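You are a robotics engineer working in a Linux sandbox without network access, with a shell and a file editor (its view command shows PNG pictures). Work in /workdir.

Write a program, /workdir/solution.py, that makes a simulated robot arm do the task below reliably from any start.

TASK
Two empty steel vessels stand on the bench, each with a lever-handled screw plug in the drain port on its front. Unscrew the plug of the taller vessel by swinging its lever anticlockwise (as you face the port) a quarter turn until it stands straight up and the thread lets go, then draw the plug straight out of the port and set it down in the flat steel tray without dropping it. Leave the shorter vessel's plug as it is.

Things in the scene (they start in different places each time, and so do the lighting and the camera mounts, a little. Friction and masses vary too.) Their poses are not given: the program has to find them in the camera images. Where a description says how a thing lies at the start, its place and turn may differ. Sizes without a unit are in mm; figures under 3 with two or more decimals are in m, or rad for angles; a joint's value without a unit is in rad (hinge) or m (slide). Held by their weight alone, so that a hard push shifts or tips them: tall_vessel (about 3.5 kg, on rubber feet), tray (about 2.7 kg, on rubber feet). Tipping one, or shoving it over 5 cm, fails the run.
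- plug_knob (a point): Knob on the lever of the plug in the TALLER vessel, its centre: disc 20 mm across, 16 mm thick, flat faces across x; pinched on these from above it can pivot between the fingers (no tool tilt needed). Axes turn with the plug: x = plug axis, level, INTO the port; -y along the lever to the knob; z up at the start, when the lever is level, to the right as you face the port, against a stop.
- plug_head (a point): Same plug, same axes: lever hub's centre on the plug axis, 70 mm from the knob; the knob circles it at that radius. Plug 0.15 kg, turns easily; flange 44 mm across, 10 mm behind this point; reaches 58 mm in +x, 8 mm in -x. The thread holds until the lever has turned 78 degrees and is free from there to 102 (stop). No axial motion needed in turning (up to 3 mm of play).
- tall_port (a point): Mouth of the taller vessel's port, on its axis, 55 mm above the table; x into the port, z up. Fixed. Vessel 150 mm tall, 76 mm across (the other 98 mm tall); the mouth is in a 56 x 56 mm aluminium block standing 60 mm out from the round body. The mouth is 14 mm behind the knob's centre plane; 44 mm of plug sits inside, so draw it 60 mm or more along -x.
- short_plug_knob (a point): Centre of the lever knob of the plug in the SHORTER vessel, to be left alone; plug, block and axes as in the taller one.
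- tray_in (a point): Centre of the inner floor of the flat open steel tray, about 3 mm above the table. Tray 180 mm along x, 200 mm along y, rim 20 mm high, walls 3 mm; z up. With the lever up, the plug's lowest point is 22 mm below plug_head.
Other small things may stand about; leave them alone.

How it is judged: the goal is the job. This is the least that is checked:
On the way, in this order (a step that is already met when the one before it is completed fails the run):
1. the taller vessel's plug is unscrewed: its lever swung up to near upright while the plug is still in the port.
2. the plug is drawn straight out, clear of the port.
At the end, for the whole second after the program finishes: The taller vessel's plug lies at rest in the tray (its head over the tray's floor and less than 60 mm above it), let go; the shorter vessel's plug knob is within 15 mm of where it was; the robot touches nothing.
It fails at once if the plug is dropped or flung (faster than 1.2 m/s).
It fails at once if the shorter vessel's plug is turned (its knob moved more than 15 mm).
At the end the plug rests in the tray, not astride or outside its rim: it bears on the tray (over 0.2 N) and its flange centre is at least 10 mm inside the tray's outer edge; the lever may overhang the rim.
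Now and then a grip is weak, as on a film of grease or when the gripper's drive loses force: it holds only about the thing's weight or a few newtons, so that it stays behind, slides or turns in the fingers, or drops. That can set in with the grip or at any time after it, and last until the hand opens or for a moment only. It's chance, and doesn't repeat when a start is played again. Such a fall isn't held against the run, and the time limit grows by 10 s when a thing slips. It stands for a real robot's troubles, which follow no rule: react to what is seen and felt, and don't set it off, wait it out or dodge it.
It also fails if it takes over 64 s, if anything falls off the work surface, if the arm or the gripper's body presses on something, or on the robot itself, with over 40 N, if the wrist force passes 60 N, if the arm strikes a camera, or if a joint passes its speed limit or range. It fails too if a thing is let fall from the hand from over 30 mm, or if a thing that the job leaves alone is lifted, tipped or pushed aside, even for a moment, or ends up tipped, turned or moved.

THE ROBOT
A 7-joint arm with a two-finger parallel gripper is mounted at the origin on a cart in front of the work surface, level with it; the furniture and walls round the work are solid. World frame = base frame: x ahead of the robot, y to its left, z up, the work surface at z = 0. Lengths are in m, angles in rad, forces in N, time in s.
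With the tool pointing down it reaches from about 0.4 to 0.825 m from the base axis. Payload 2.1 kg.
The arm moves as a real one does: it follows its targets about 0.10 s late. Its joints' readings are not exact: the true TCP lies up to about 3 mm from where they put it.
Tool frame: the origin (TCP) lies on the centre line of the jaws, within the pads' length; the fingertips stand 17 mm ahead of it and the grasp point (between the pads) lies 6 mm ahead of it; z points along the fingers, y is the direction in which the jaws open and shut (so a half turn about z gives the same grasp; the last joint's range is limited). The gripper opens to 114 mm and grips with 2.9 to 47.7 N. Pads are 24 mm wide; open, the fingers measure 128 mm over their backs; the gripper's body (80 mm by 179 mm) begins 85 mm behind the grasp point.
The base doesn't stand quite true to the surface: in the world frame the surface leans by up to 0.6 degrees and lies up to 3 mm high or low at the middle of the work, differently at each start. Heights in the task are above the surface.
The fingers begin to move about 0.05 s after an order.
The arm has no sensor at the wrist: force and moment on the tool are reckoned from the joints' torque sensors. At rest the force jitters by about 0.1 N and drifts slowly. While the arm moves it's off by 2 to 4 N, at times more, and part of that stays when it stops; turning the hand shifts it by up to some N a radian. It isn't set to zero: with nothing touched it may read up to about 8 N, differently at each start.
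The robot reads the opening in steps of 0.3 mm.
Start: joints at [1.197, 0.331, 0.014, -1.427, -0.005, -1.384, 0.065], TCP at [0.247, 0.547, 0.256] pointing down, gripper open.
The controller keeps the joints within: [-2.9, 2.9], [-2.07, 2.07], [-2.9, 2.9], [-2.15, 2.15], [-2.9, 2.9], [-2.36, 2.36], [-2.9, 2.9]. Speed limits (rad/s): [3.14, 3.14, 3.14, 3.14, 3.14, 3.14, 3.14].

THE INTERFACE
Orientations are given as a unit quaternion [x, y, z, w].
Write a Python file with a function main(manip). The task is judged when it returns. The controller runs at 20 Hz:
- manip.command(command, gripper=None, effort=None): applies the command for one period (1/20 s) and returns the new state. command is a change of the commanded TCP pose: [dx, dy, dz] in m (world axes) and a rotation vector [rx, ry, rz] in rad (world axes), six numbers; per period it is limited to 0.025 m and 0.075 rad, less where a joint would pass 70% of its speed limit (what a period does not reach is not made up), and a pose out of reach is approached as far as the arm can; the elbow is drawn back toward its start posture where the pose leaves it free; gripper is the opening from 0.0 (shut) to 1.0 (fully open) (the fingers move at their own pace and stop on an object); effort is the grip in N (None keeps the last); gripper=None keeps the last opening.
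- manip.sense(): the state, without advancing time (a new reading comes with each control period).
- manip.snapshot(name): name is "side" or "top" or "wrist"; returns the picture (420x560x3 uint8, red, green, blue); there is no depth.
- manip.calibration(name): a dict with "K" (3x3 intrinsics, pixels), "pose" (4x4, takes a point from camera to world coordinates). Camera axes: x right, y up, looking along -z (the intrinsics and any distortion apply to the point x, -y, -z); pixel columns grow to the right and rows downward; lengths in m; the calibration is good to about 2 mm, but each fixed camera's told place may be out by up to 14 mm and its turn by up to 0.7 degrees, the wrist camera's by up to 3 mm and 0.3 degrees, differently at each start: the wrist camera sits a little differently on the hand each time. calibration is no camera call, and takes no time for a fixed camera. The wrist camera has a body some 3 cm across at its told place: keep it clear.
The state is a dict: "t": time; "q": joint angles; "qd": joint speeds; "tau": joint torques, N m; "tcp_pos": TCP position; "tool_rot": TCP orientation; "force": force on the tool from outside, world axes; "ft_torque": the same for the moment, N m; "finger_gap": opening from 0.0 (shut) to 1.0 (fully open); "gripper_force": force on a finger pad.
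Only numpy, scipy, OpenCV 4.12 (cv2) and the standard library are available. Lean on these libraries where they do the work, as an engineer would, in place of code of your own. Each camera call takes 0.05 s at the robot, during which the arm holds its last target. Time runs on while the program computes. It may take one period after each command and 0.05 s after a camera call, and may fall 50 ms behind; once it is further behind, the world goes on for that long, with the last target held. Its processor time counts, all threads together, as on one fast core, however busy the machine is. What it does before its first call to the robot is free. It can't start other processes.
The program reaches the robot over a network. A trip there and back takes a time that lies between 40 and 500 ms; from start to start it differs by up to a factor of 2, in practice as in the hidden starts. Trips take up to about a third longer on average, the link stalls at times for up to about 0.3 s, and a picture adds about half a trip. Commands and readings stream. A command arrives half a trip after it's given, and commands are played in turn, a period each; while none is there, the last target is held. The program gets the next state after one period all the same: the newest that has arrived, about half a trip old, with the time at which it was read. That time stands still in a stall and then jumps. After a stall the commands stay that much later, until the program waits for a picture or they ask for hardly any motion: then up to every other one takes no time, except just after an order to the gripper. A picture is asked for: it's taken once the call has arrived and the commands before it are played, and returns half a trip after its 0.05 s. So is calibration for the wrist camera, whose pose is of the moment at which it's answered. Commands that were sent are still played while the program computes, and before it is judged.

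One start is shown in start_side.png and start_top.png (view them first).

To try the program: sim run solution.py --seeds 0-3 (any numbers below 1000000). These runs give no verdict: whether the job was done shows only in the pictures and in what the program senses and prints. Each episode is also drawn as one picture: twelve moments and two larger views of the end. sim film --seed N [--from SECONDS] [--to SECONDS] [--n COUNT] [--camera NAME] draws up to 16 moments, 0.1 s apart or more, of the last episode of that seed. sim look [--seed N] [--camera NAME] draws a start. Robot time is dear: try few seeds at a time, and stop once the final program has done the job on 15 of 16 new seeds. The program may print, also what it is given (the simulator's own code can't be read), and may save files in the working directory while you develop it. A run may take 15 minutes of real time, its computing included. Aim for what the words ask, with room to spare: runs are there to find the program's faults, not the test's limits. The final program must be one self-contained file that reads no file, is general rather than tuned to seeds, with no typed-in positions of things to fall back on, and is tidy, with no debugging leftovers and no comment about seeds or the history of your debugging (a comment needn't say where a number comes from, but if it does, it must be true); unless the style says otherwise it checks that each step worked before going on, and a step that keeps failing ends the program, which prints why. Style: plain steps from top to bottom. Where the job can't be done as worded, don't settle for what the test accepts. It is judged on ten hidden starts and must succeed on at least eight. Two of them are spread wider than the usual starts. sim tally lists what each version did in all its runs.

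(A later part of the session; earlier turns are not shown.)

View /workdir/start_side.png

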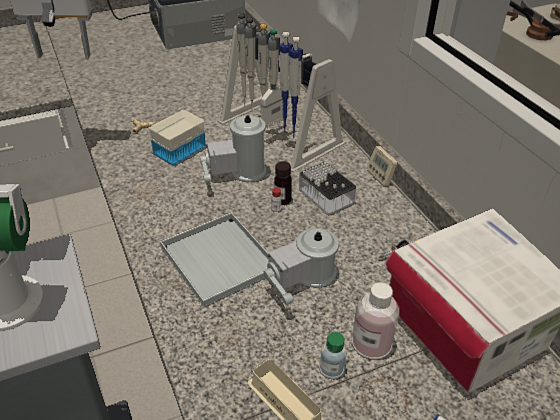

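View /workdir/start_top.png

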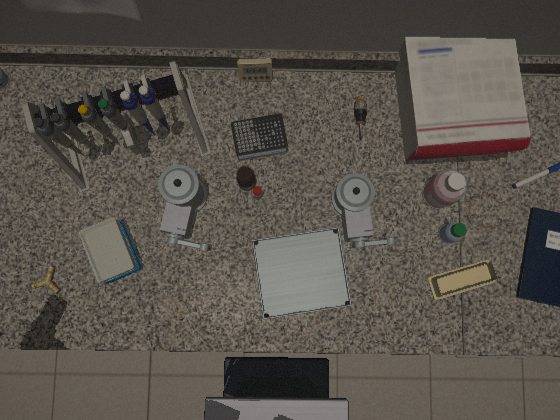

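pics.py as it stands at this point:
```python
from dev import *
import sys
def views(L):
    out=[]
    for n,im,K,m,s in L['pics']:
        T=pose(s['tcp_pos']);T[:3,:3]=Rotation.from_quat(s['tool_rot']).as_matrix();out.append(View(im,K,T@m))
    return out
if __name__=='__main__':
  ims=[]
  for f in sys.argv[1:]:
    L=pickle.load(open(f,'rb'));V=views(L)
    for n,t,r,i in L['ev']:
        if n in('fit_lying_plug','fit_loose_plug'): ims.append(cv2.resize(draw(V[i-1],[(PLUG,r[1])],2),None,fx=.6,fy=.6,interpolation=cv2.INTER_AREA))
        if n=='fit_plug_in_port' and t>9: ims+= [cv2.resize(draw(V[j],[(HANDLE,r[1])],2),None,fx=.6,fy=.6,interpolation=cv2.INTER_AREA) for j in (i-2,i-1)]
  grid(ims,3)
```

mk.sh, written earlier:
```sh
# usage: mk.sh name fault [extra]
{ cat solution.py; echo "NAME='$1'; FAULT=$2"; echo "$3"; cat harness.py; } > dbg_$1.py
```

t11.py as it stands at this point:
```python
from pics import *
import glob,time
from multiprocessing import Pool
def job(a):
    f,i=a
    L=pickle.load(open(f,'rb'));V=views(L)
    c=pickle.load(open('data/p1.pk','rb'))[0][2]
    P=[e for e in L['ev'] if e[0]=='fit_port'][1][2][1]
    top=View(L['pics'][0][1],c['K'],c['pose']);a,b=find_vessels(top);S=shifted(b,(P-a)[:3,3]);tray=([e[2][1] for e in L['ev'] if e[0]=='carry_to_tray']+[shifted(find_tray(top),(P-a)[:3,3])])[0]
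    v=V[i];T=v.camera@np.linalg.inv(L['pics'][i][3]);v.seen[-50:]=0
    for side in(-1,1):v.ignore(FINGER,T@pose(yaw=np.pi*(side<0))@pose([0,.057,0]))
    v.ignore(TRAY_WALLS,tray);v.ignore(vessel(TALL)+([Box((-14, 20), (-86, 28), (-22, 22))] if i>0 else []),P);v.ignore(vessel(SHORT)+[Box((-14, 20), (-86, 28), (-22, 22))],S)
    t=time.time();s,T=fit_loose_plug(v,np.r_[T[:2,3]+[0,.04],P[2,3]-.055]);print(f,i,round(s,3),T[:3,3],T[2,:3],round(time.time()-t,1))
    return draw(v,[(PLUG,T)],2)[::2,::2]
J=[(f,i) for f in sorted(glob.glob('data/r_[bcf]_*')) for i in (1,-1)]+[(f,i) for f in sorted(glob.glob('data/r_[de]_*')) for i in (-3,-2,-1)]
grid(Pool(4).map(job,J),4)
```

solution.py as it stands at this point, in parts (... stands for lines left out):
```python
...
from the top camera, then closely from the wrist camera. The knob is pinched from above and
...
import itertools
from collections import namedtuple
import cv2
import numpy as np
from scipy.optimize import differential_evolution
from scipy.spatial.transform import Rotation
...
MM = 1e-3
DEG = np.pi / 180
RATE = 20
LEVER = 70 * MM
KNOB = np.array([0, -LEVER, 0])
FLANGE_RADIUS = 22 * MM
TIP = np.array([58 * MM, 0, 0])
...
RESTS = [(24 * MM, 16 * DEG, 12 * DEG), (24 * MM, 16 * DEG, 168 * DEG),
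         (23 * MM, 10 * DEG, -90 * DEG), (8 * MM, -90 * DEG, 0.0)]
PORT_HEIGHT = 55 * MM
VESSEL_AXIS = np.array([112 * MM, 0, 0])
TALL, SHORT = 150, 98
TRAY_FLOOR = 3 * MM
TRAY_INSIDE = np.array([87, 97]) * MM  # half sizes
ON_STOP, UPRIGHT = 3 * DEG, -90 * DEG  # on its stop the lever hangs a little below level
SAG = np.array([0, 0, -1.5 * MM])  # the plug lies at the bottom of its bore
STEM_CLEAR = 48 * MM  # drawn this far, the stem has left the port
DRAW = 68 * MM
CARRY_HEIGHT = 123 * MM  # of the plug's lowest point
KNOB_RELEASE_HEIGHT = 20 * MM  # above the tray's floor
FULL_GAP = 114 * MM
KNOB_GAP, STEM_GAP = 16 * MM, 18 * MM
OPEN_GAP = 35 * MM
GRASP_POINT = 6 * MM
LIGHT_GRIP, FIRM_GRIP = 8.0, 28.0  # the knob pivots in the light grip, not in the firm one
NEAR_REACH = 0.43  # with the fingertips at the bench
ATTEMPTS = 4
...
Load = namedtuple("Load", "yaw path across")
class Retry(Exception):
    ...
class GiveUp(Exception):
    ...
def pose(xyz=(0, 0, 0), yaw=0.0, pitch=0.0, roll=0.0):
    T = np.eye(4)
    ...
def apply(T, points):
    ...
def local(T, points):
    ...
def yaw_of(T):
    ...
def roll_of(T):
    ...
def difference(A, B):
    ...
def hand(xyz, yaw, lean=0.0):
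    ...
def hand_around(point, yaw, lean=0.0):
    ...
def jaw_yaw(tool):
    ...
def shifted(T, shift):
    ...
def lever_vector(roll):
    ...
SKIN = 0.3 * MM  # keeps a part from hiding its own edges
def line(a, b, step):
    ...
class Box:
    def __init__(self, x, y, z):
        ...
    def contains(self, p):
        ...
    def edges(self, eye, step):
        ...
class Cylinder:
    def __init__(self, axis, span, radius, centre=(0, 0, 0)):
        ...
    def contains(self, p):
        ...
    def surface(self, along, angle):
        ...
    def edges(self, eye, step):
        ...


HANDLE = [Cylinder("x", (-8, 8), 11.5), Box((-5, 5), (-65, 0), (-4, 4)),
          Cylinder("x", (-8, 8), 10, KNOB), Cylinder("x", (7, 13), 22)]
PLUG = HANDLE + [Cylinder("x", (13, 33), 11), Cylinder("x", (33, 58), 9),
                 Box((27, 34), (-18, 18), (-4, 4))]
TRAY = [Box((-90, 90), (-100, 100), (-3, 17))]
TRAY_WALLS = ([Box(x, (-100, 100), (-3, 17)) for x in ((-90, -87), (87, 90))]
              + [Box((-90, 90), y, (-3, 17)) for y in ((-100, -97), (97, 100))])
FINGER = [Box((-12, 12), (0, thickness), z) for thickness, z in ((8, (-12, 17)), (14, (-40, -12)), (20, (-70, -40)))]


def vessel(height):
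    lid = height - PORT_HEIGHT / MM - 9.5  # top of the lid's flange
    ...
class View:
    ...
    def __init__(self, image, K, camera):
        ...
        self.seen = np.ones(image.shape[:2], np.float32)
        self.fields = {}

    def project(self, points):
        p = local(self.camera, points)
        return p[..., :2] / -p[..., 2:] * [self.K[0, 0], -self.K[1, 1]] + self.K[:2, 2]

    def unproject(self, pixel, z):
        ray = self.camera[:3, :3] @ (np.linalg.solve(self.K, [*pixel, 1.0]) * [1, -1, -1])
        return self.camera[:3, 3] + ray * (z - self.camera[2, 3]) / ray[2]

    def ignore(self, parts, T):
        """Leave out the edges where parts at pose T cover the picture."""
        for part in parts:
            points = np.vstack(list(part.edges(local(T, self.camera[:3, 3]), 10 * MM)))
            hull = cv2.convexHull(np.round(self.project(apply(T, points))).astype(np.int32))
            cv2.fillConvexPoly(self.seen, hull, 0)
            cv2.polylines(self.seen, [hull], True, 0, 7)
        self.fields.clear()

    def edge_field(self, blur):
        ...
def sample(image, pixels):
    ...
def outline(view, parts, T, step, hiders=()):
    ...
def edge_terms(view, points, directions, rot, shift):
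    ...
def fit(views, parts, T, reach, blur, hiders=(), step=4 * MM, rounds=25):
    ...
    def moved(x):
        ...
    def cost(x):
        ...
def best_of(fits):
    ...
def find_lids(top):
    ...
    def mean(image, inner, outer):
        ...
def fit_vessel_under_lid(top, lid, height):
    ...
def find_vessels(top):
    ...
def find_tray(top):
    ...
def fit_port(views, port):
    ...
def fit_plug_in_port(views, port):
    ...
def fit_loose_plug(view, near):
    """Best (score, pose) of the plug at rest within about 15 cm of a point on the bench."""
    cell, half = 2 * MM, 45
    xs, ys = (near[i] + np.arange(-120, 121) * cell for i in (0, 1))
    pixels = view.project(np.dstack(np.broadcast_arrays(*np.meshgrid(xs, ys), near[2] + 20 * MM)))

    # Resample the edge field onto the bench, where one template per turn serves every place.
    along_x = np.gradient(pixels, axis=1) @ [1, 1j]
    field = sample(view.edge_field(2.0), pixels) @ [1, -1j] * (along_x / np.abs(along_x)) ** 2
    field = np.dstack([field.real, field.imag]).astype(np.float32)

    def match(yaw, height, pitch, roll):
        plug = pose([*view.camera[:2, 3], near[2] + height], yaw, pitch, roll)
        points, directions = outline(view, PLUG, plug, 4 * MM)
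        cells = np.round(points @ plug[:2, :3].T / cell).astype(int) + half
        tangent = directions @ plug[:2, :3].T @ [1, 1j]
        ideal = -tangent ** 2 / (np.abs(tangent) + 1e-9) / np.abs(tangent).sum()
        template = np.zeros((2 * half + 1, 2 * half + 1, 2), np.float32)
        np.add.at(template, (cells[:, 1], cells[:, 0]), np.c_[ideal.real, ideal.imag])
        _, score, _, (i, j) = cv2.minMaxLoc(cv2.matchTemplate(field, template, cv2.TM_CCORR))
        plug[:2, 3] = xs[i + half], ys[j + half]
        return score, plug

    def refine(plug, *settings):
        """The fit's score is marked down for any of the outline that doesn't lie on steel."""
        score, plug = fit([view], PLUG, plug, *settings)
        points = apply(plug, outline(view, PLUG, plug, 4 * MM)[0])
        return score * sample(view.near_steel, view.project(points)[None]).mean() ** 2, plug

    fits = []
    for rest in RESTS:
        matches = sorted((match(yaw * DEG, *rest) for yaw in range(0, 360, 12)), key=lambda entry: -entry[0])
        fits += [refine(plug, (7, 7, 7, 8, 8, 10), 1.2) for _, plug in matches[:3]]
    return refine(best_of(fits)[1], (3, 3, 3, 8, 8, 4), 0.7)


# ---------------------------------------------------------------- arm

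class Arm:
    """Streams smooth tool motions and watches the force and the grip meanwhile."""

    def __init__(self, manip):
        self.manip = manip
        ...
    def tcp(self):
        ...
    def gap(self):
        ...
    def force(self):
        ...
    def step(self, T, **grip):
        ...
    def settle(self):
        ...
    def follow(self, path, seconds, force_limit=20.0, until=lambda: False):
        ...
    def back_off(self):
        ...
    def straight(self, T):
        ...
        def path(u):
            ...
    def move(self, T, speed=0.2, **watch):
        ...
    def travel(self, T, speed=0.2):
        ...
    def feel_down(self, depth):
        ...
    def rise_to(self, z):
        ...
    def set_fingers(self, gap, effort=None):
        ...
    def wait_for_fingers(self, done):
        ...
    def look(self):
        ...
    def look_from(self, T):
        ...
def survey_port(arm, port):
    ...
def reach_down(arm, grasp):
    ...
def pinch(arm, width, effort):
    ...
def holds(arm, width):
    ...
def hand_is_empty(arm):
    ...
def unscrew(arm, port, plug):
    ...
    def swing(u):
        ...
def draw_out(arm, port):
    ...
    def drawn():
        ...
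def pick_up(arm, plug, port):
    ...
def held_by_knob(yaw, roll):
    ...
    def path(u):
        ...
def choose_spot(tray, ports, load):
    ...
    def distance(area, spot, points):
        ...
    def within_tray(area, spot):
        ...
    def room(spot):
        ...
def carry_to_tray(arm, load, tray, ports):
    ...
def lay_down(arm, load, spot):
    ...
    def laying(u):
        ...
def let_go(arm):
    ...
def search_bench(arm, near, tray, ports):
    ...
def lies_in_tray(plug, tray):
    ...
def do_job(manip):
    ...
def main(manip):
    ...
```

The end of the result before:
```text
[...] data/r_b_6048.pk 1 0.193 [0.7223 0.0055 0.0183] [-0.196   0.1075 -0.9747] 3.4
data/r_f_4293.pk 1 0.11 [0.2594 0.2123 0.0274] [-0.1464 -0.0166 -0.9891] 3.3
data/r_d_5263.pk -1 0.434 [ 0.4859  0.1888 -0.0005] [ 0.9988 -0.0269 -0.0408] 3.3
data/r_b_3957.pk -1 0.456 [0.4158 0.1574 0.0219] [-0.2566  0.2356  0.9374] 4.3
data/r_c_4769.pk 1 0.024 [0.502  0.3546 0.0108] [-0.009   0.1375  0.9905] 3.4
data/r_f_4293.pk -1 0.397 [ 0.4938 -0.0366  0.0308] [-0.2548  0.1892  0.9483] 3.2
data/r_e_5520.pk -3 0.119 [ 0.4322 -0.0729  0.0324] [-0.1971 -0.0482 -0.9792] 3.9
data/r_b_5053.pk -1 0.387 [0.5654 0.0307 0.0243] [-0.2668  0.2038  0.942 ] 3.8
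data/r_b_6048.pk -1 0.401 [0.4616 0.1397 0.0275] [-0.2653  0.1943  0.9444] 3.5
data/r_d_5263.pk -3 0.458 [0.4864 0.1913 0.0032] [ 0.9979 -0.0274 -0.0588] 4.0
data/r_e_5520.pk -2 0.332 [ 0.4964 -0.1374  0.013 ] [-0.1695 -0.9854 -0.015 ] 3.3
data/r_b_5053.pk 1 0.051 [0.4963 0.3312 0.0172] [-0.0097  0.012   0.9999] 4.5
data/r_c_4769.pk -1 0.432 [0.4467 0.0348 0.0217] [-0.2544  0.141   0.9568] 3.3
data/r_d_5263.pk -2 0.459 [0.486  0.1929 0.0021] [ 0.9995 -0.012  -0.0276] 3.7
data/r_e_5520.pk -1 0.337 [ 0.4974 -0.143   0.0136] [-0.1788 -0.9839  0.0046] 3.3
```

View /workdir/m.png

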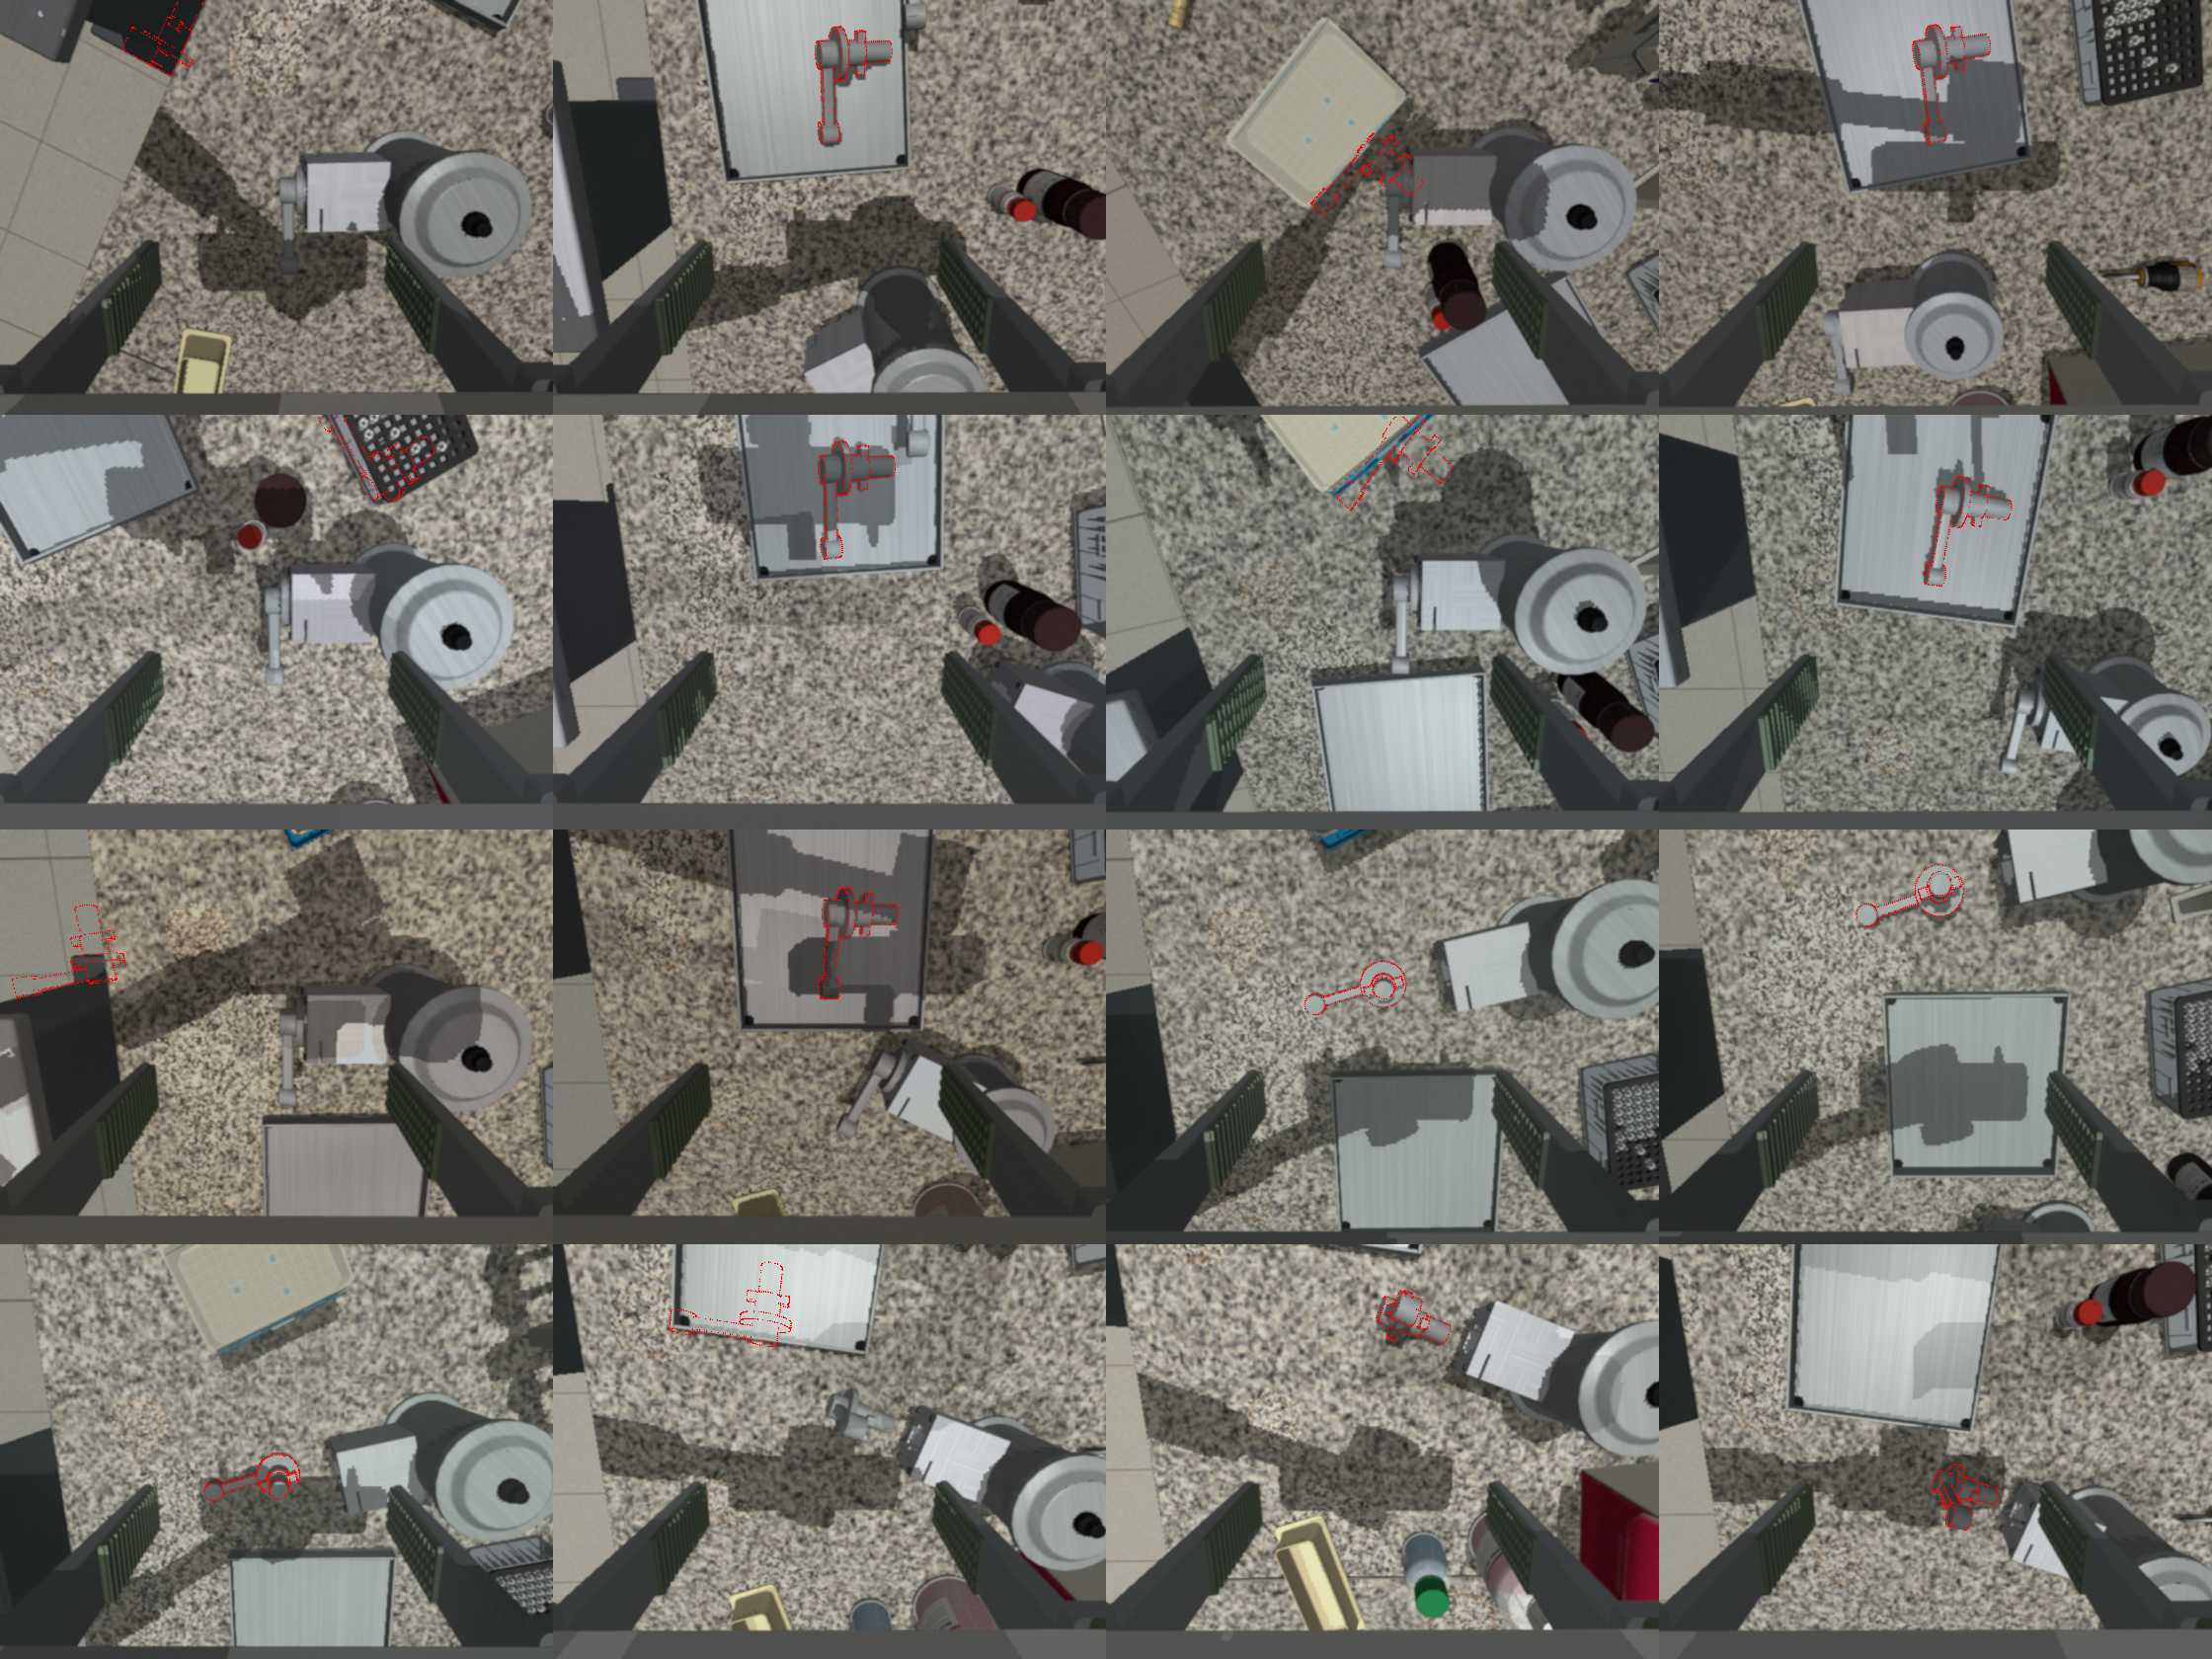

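```bash
cd /workdir; python3 - <<'E'
s=open('solution.py').read()
def rep(a,b):
    global s
    assert s.count(a)==1,a
    s=s.replace(a,b)
def between(a,b,new):
    global s
    i=s.index(a);j=s.index(b,i);s=s[:i]+new+s[j:]
between('    def unproject','    def ignore','''    def unproject(self, pixel, z):
        return self.along_sight(apply(self.camera, np.linalg.solve(self.K, [*pixel, 1.0]) * [1, -1, -1]), z)

    def along_sight(self, points, z):
        """Where the lines of sight through the points reach the height z."""
        eye = self.camera[:3, 3]
        return eye + (points - eye) * (z - eye[2]) / (points[..., 2:] - eye[2])

''')
rep('''    cell, half = 2 * MM, 45
''','''    cell, half, level = 2 * MM, 45, near[2] + 20 * MM
''')
rep('ys), near[2] + 20 * MM)))','ys), level)))')
between('        plug = pose([*view.camera','        ideal = -tangent','''        plug = pose(near + [0, 0, height], yaw, pitch, roll)
        points, directions = outline(view, PLUG, plug, 4 * MM)
        a, b = (view.along_sight(apply(plug, p), level) - near for p in (points, points + directions))
        cells = np.clip(np.round(a / cell).astype(int) + half, 0, 2 * half)
        tangent = (b - a)[:, :2] @ [1, 1j]
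''')
between('    fits = []\n    for rest','# ---------------------------------------------------------------- arm','''    fits = []
    for rest in RESTS:
        matches = sorted((match(yaw * DEG, *rest) for yaw in range(0, 360, 12)), key=lambda entry: -entry[0])
        fits += [(*refine(plug, (7, 7, 7, 8, 8, 10), 1.2), rest[0]) for _, plug in matches[:3]]
    _, plug, height = best_of(fits)
    score, plug = refine(plug, (3, 3, 3, 8, 8, 4), 0.7)
    plug[:3, 3] = view.along_sight(plug[:3, 3], max(plug[2, 3], near[2] + height))  # never below the bench
    return score, plug


''')
between('TRAY_WALLS =','FINGER =','''TRAY_WALLS = ([Box(x, (-103, 103), (-3, 17)) for x in ((-93, -84), (84, 93))]  # with a margin
              + [Box((-93, 93), y, (-3, 17)) for y in ((-103, -94), (94, 103))])
''')
rep('else 0.22','else 0.24')
open('solution.py','w').write(s)
E
sed -i 's/T\[:2,3\]+\[0,.04\]/T[:2,3]+[0,[.025,.11,-.05][i] if "r_d" in f or "r_e" in f else .05]/' t11.py; python3 t11.py
bash mk.sh d "('draw_out',22)"; bash mk.sh e "('draw_out',48)";bash mk.sh g "('carry_to_tray',28)"; rm data/r_[de]_*
sim run dbg_d.py --seeds 38; sim run dbg_e.py --seeds 40; sim run dbg_g.py --seeds 37,36; python3 pics.py data/r_[deg]_*
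```

View /workdir/m.png

```text
data/r_b_5053.pk 1 0.037 [0.5315 0.3643 0.0237] [-0.0453 -0.998  -0.0441] 3.4
data/r_b_6048.pk 1 0.193 [0.72   0.0056 0.0272] [-0.196   0.1075 -0.9747] 3.4
data/r_f_4293.pk 1 0.059 [0.2787 0.2139 0.0326] [-0.1404 -0.069  -0.9877] 4.0
data/r_d_5263.pk -1 0.431 [0.486  0.192  0.0092] [ 0.9987 -0.026  -0.0434] 3.8
data/r_b_3957.pk 1 0.132 [ 0.2344 -0.111   0.0071] [ 0.9978 -0.0435 -0.0495] 3.7
data/r_c_4769.pk 1 0.033 [0.4688 0.3211 0.0055] [ 0.9732 -0.2239 -0.0522] 3.6
data/r_d_5263.pk -3 0.456 [0.4863 0.1922 0.0092] [ 0.9979 -0.0273 -0.0589] 4.0
data/r_e_5520.pk -2 0.332 [ 0.4962 -0.1382  0.023 ] [-0.1695 -0.9854 -0.015 ] 3.7
data/r_b_5053.pk -1 0.387 [0.5654 0.0307 0.0247] [-0.2668  0.2038  0.942 ] 3.5
data/r_b_6048.pk -1 0.401 [0.4615 0.1396 0.0278] [-0.2636  0.1932  0.9451] 3.5
data/r_f_4293.pk -1 0.397 [ 0.4938 -0.0367  0.0311] [-0.2581  0.1989  0.9454] 3.6
data/r_e_5520.pk -3 0.344 [ 0.4966 -0.1396  0.023 ] [-0.1716 -0.985  -0.0176] 4.4
data/r_b_3957.pk -1 0.456 [0.4158 0.1573 0.0231] [-0.2566  0.2356  0.9374] 4.3
data/r_c_4769.pk -1 0.432 [0.4467 0.0348 0.0217] [-0.2544  0.141   0.9568] 3.7
data/r_d_5263.pk -2 0.46 [0.4859 0.1924 0.0092] [ 0.9996 -0.0108 -0.0266] 4.7
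data/r_e_5520.pk -1 0.339 [ 0.4974 -0.1394  0.023 ] [-0.1753 -0.9845  0.0058] 4.3
seed 38: stopped at 38.43 s: the program stopped with an error, or used up its computing time (38.43 s, 2.21 s of it while the program computed)
  peaks (forces smoothed over 0.04 s; joint_speed as a share of its limit): {'wrist_N': 11.91, 'joint_speed': 0.4}
  printed:
    Traceback (most recent call last):
      File "/workdir/dbg_d.py", line 849, in main
        name='data/r_%s_%d.pk'%(NAME,p[0][2][1][0,3]*1e4 if p else 0); print(name); _pk.dump(_L,open(name,'wb'))
                                                                                    ~~~~~~~~^^^^^^^^^^^^^^^^^^^^
    AttributeError: Can't get local object 'pick_up.<locals>.<lambda>'
    port 0.54 [0.526 0.203 0.055] 13.3; port 0.57 [0.526 0.203 0.056] 13.6; plug 0.42 x -1.1 roll 3.3
    ;   6.0 reach_down dF 4.0;   9.0 pinch dF 1.2;   6.0 unscrew dF 6.8; INJECT  12.8 draw_out dF 7.1; Trying again: the plug slipped out of the fingers while being drawn.
    port 0.51 [0.526 0.203 0.055] 13.5; port 0.56 [0.526 0.203 0.055] 13.5; plug 0.07 x 3.8 roll -98.2
    ; 
    lying 0.46 [0.485 0.193 0.009] yaw 79 roll -152; intray False [-36. 194.   5.]; intray False [-36. 194.   5.];  21.6 reach_down dF 4.8;  26.5 pinch dF 1.3;  21.6 pick_up dF 4.8;  27.1 carry_to_tray dF 7.0; spot [-0. 20.  0.] traycorr [-0. -2.  0.];  31.4 lay_down dF 12.6; 
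    lying 0.28 [0.524 0.013 0.009] yaw 64 roll -63; intray True [ 1. 16.  5.]; intray True [ 1. 16.  5.]; Done: the plug lies in the tray.
    data/r_d_5263.pk
seed 38 drawn, picture: /workdir/pics/film_16_38.png
1 run
seed 40: stopped at 38.99 s: the program stopped with an error, or used up its computing time (38.99 s, 2.38 s of it while the program computed)
  peaks (forces smoothed over 0.04 s; joint_speed as a share of its limit): {'wrist_N': 19.83, 'joint_speed': 0.35}
  printed:
    Traceback (most recent call last):
      File "/workdir/dbg_e.py", line 849, in main
        name='data/r_%s_%d.pk'%(NAME,p[0][2][1][0,3]*1e4 if p else 0); print(name); _pk.dump(_L,open(name,'wb'))
                                                                                    ~~~~~~~~^^^^^^^^^^^^^^^^^^^^
    AttributeError: Can't get local object 'held_by_knob.<locals>.path'
    port 0.58 [ 0.552 -0.157  0.054] -19.6; port 0.59 [ 0.551 -0.156  0.055] -19.6; plug 0.40 x -1.7 roll 1.9
    ;   7.7 reach_down dF 3.8;  11.6 pinch dF 2.0;   7.7 unscrew dF 7.7; INJECT  15.2 draw_out dF 5.0;  18.1 carry_to_tray dF 3.7; Trying again: the plug slipped out of the fingers while being carried.
    
    lying 0.34 [ 0.497 -0.14   0.023] yaw -19 roll -91; intray False [  67. -152.   20.]; intray False [  67. -152.   20.];  22.4 reach_down dF 3.4;  26.1 pinch dF 1.9;  22.4 pick_up dF 5.5;  27.4 carry_to_tray dF 5.9; spot [-5. 50.  0.] traycorr [-3.  0.  0.];  31.9 lay_down dF 24.9; Stopped: the plug won't lie down.
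    data/r_e_5520.pk
seed 40 drawn, picture: /workdir/pics/film_17_40.png
1 run
seed 37: stopped at 44.46 s: the program stopped with an error, or used up its computing time (44.46 s, 2.22 s of it while the program computed)
  peaks (forces smoothed over 0.04 s; joint_speed as a share of its limit): {'wrist_N': 9.85, 'joint_speed': 0.32}
  printed:
    Traceback (most recent call last):
      File "/workdir/dbg_g.py", line 849, in main
        name='data/r_%s_%d.pk'%(NAME,p[0][2][1][0,3]*1e4 if p else 0); print(name); _pk.dump(_L,open(name,'wb'))
                                                                                    ~~~~~~~~^^^^^^^^^^^^^^^^^^^^
    AttributeError: Can't get local object 'held_by_knob.<locals>.path'
    port 0.55 [ 0.582 -0.191  0.055] -11.1; port 0.60 [ 0.582 -0.191  0.055] -11.2; plug 0.43 x -1.0 roll 3.2
    ;   7.5 reach_down dF 3.9;  10.9 pinch dF 1.9;   7.5 unscrew dF 5.9;  14.3 draw_out dF 6.1; INJECT  17.1 carry_to_tray dF 6.6; Trying again: the plug slipped out of the fingers while being carried.
    
    lying 0.46 [ 0.505 -0.089  0.008] yaw 122 roll -238; intray False [  41. -169.    5.]; intray False [  41. -169.    5.];  23.9 reach_down dF 10.1;  30.2 pinch dF 1.6;  23.9 pick_up dF 10.1;  30.8 carry_to_tray dF 13.0; spot [-0. 20.  0.] traycorr [ 2. -1.  0.];  36.8 lay_down dF 14.0; 
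    lying 0.29 [0.464 0.098 0.008] yaw 75 roll -73; intray True [-1. 20.  5.]; intray True [-1. 20.  5.]; Done: the plug lies in the tray.
    data/r_g_5822.pk
seed 36: stopped at 29.87 s: the force at the wrist passed 60 N (29.87 s, 3.76 s of it while the program computed)
  peaks (forces smoothed over 0.04 s; joint_speed as a share of its limit): {'wrist_N': 60.09, 'joint_speed': 0.43}
  printed:
    Traceback (most recent call last):
      File "/workdir/dbg_g.py", line 846, in main
        try: _main(_M(manip))
             ~~~~~^^^^^^^^^^^
      File "/workdir/dbg_g.py", line 799, in main
        do_job(manip)
        ~~~~~~^^^^^^^
      File "/workdir/dbg_g.py", line 779, in do_job
        load = pick_up(arm, plug, port)
      File "/workdir/dbg_g.py", line 815, in g
        r=f(*a,**k)
      File "/workdir/dbg_g.py", line 631, in pick_up
        if arm.feel_down(14 * MM):
           ~~~~~~~~~~~~~^^^^^^^^^
      File "/workdir/dbg_g.py", line 488, in feel_down
        self.back_off()
        ~~~~~~~~~~~~~^^
      File "/workdir/dbg_g.py", line 460, in back_off
        self.step(path(u))
        ~~~~~~~~~^^^^^^^^^
      File "/workdir/dbg_g.py", line 434, in step
        self.state = self.manip.command(difference(T, self.target), **grip)
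                     ~~~~~~~~~~~~~~~~~~^^^^^^^^^^^^^^^^^^^^^^^^^^^^^^^^^^^^
      File "/workdir/dbg_g.py", line 840, in command
        st=s.m.command(c,gripper=gripper,effort=effort); _L['log'].append((_tag[0],_arm[0].target,st)); return st
    Over: ended
    
    During handling of the above exception, another exception occurred:
    
    Traceback (most recent call last):
      File "/workdir/dbg_g.py", line 849, in main
        name='data/r_%s_%d.pk'%(NAME,p[0][2][1][0,3]*1e4 if p else 0); print(name); _pk.dump(_L,open(name,'wb'))
                                                                                    ~~~~~~~~^^^^^^^^^^^^^^^^^^^^
    AttributeError: Can't get local object 'held_by_knob.<locals>.path'
    port 0.58 [0.475 0.219 0.056] -18.6; port 0.62 [0.474 0.219 0.056] -18.5; plug 0.49 x -1.7 roll 3.5
    ;   5.9 reach_down dF 4.7;   8.9 pinch dF 0.7;   5.9 unscrew dF 5.9;  12.5 draw_out dF 9.2; INJECT  15.4 carry_to_tray dF 4.7; Trying again: the plug slipped out of the fingers while being carried.
    
    lying 0.12 [0.251 0.166 0.029] yaw 89 roll -94; intray False [-147.  182.   25.]; 
    lying 0.26 [0.406 0.147 0.025] yaw -36 roll 10; intray False [  3. 137.  21.]; intray False [  3. 137.  21.];  24.6 reach_down dF 49.7;  24.6 pick_up dF 57.9; data/r_g_4747.pk
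seed 36 drawn, picture: /workdir/pics/film_19_36.png
seed 37 drawn, picture: /workdir/pics/film_19_37.png
2 run
Traceback (most recent call last):
  File "/workdir/pics.py", line 11, in <module>
    L=pickle.load(open(f,'rb'));V=views(L)
EOFError: Ran out of input
```

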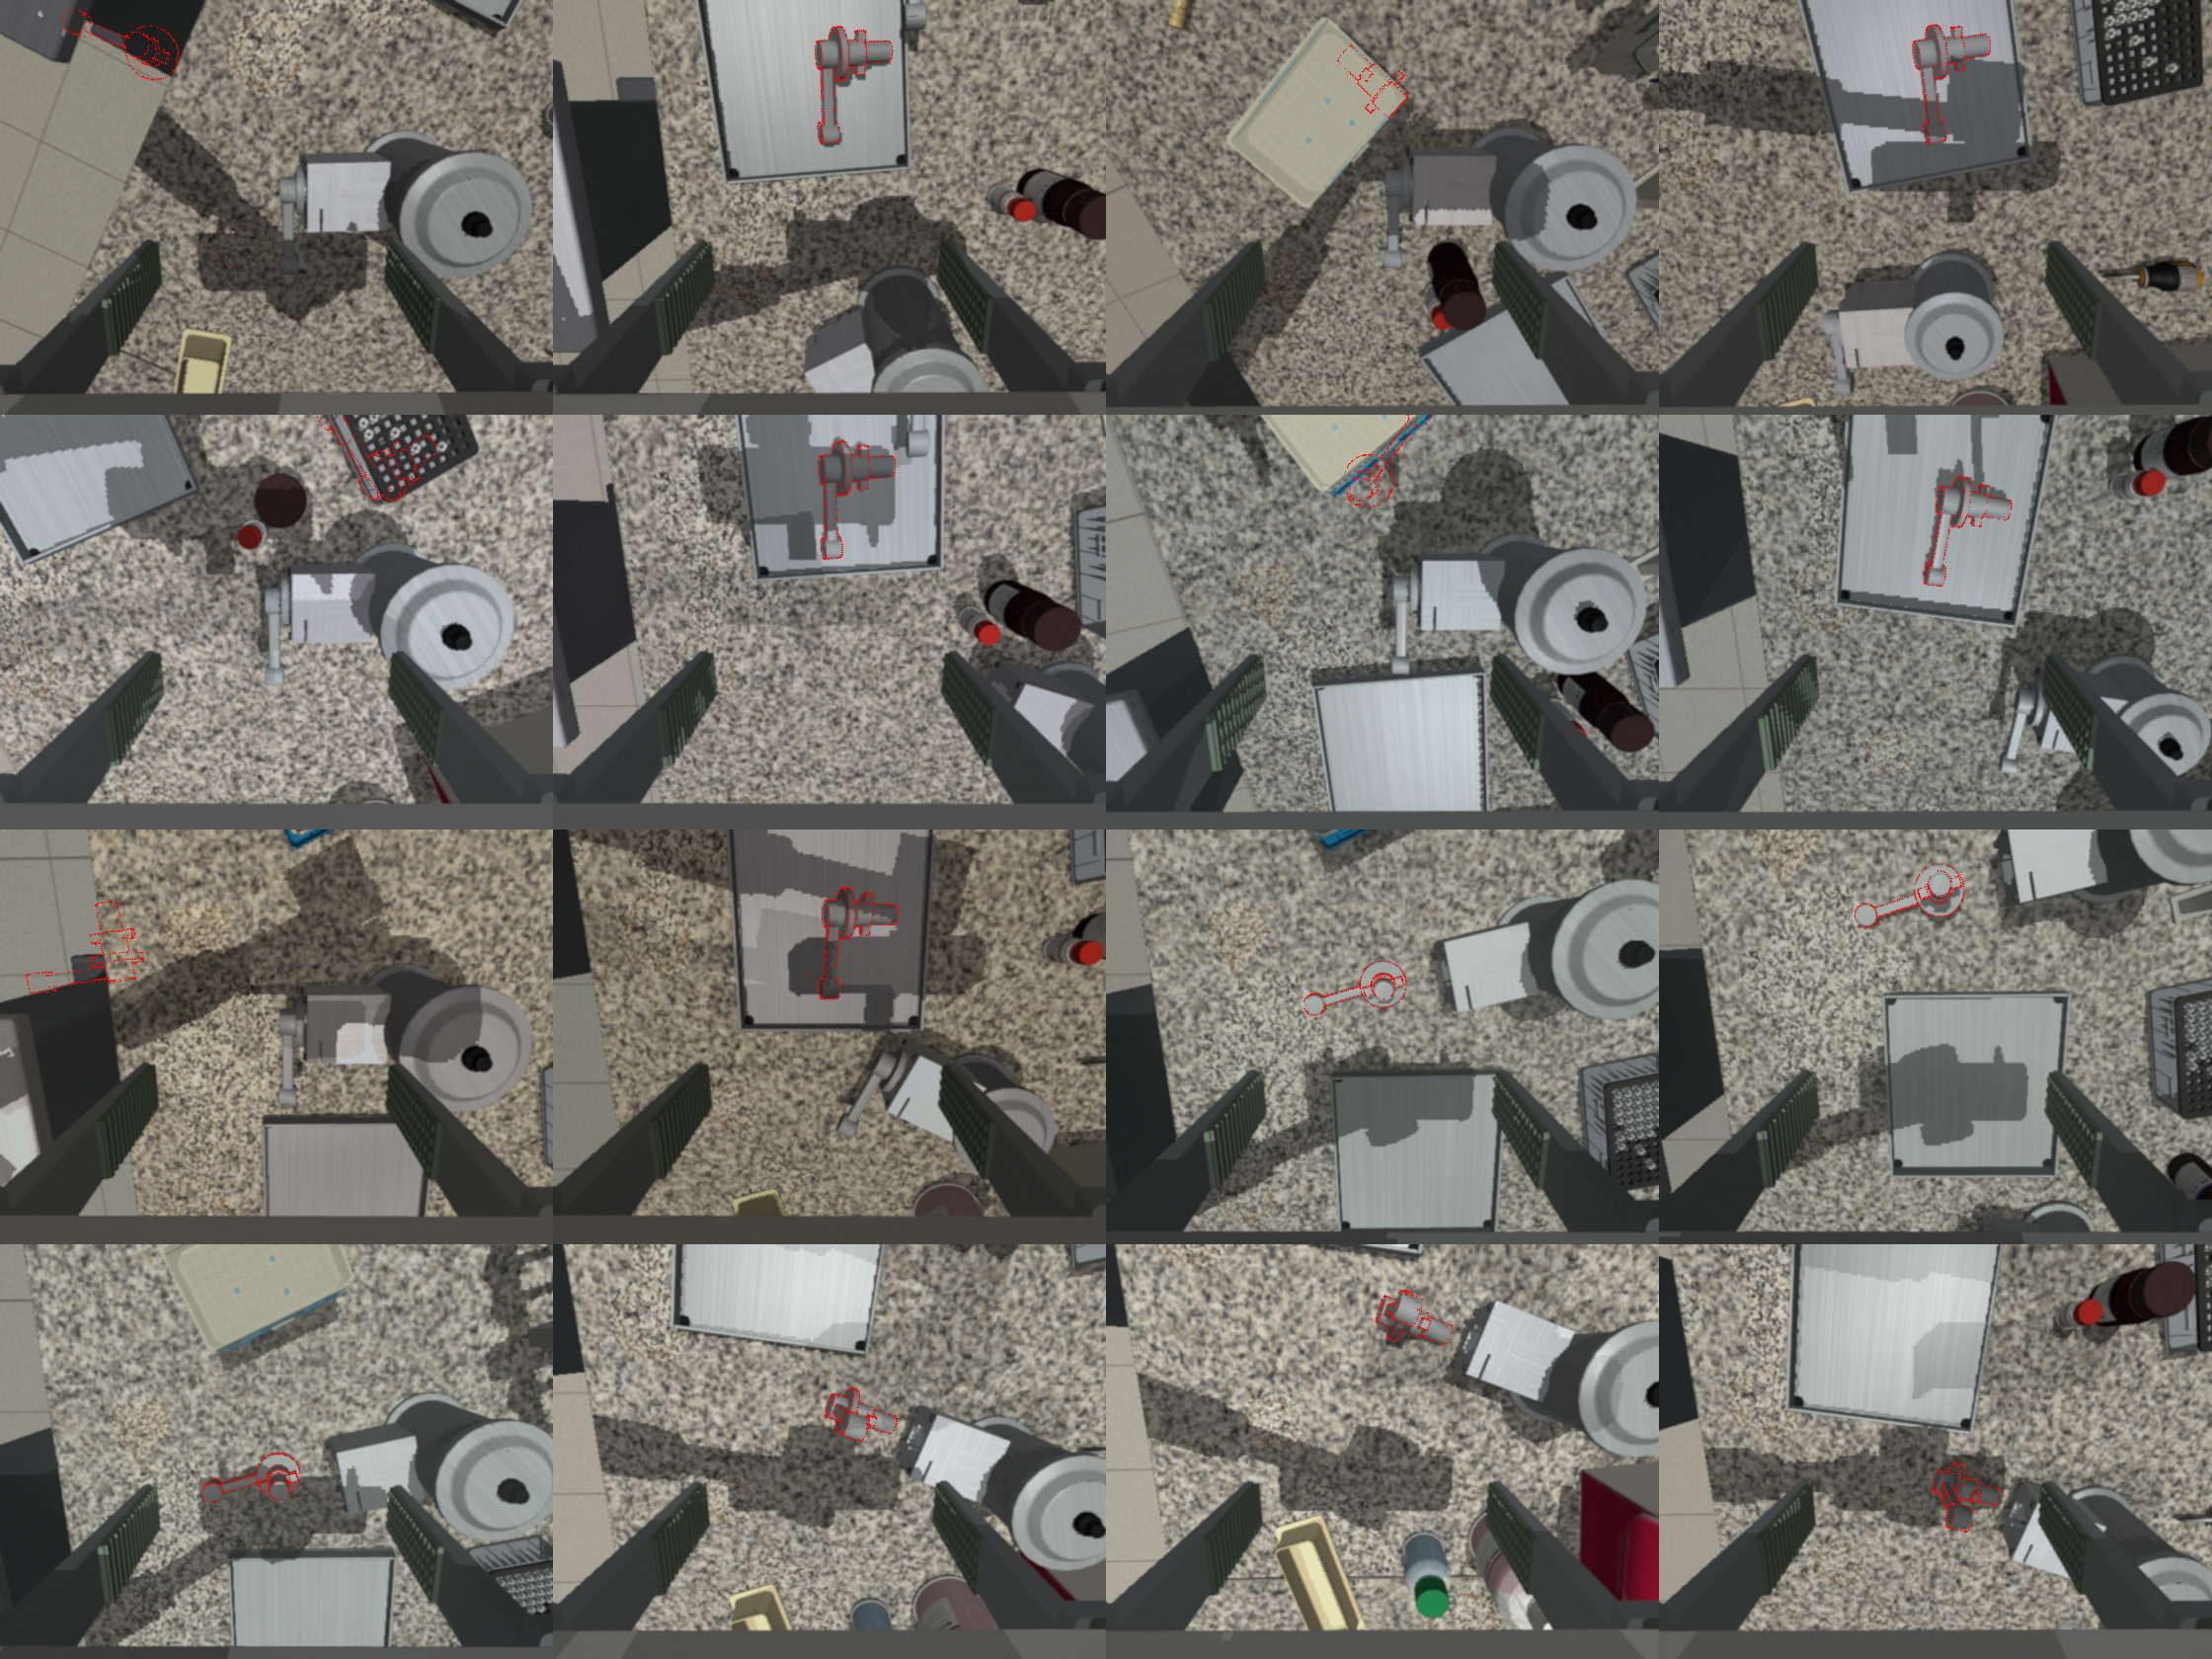

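View /workdir/pics/film_17_40.png

View /workdir/pics/film_19_36.png

```bash
cd /workdir; sim film --seed 40 --from 25 --to 39 --n 12 --camera wrist
```

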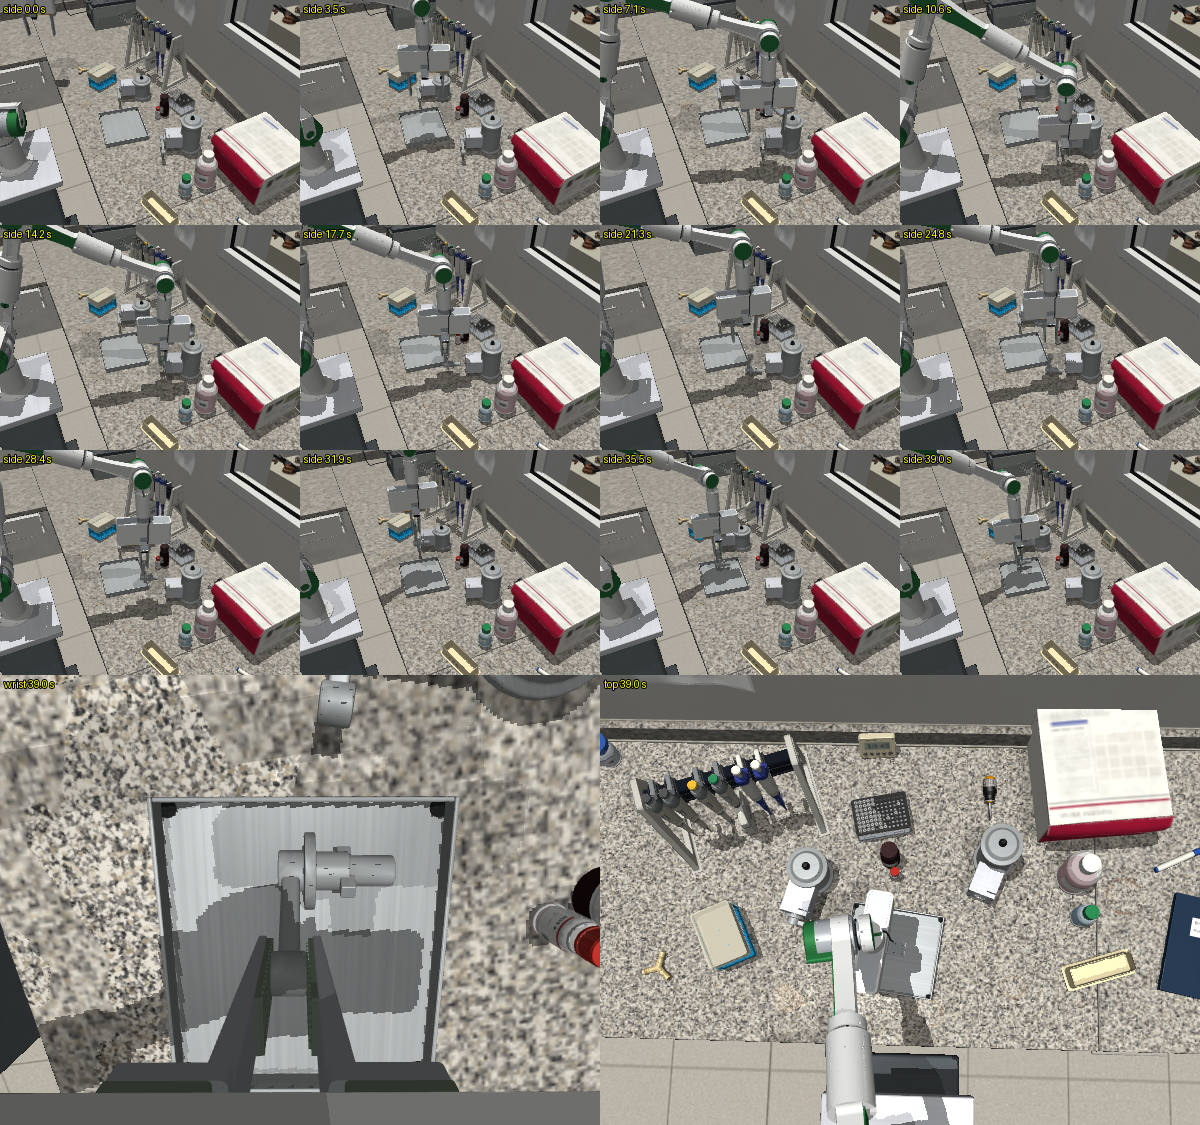

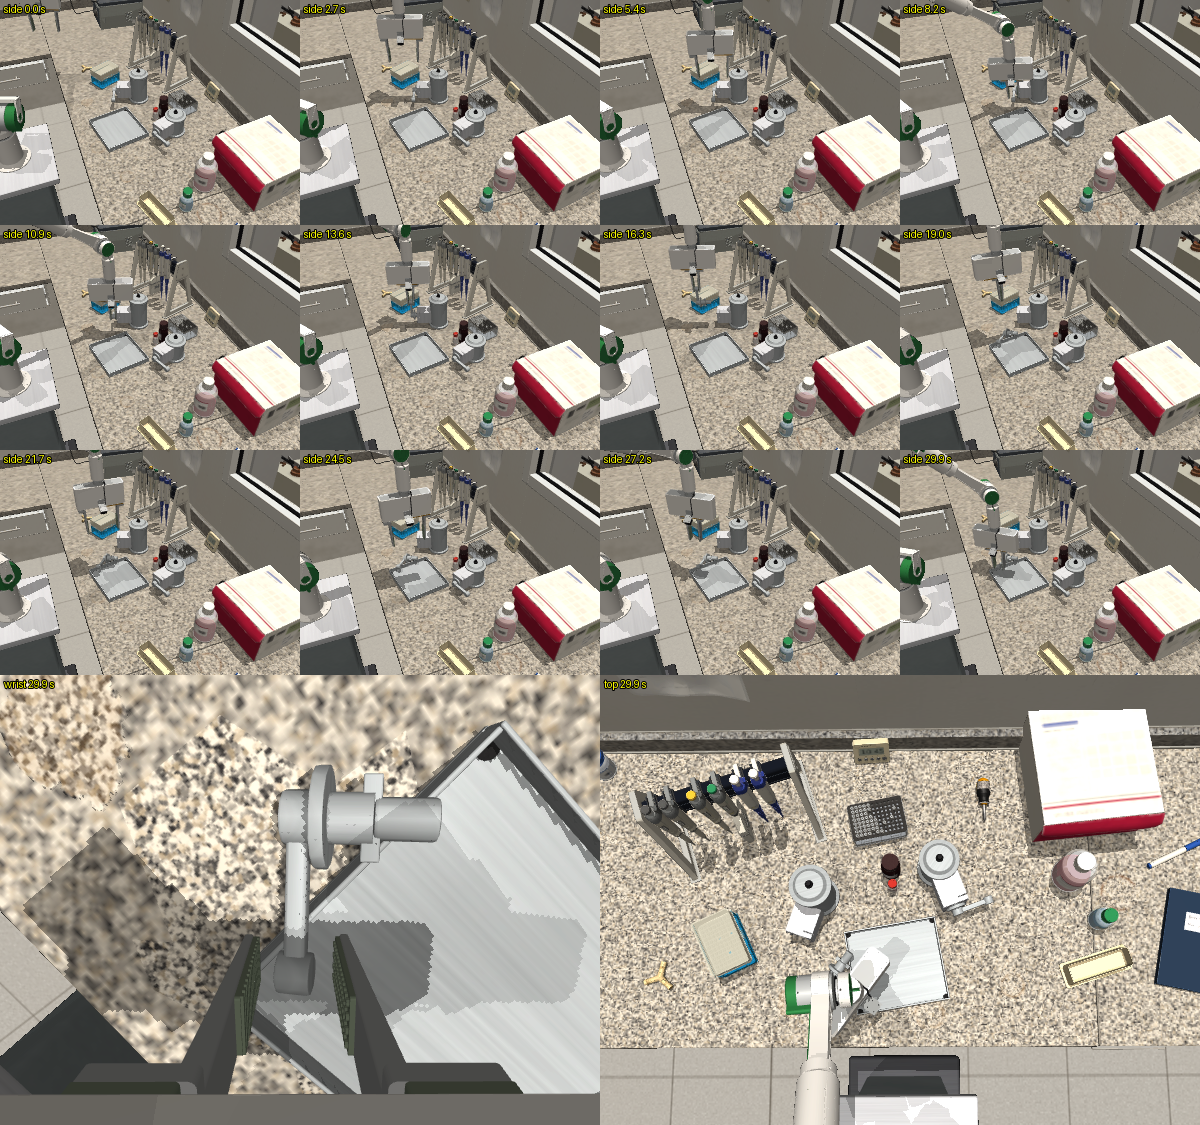

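```text
picture: /workdir/pics/part_0_40.png
```

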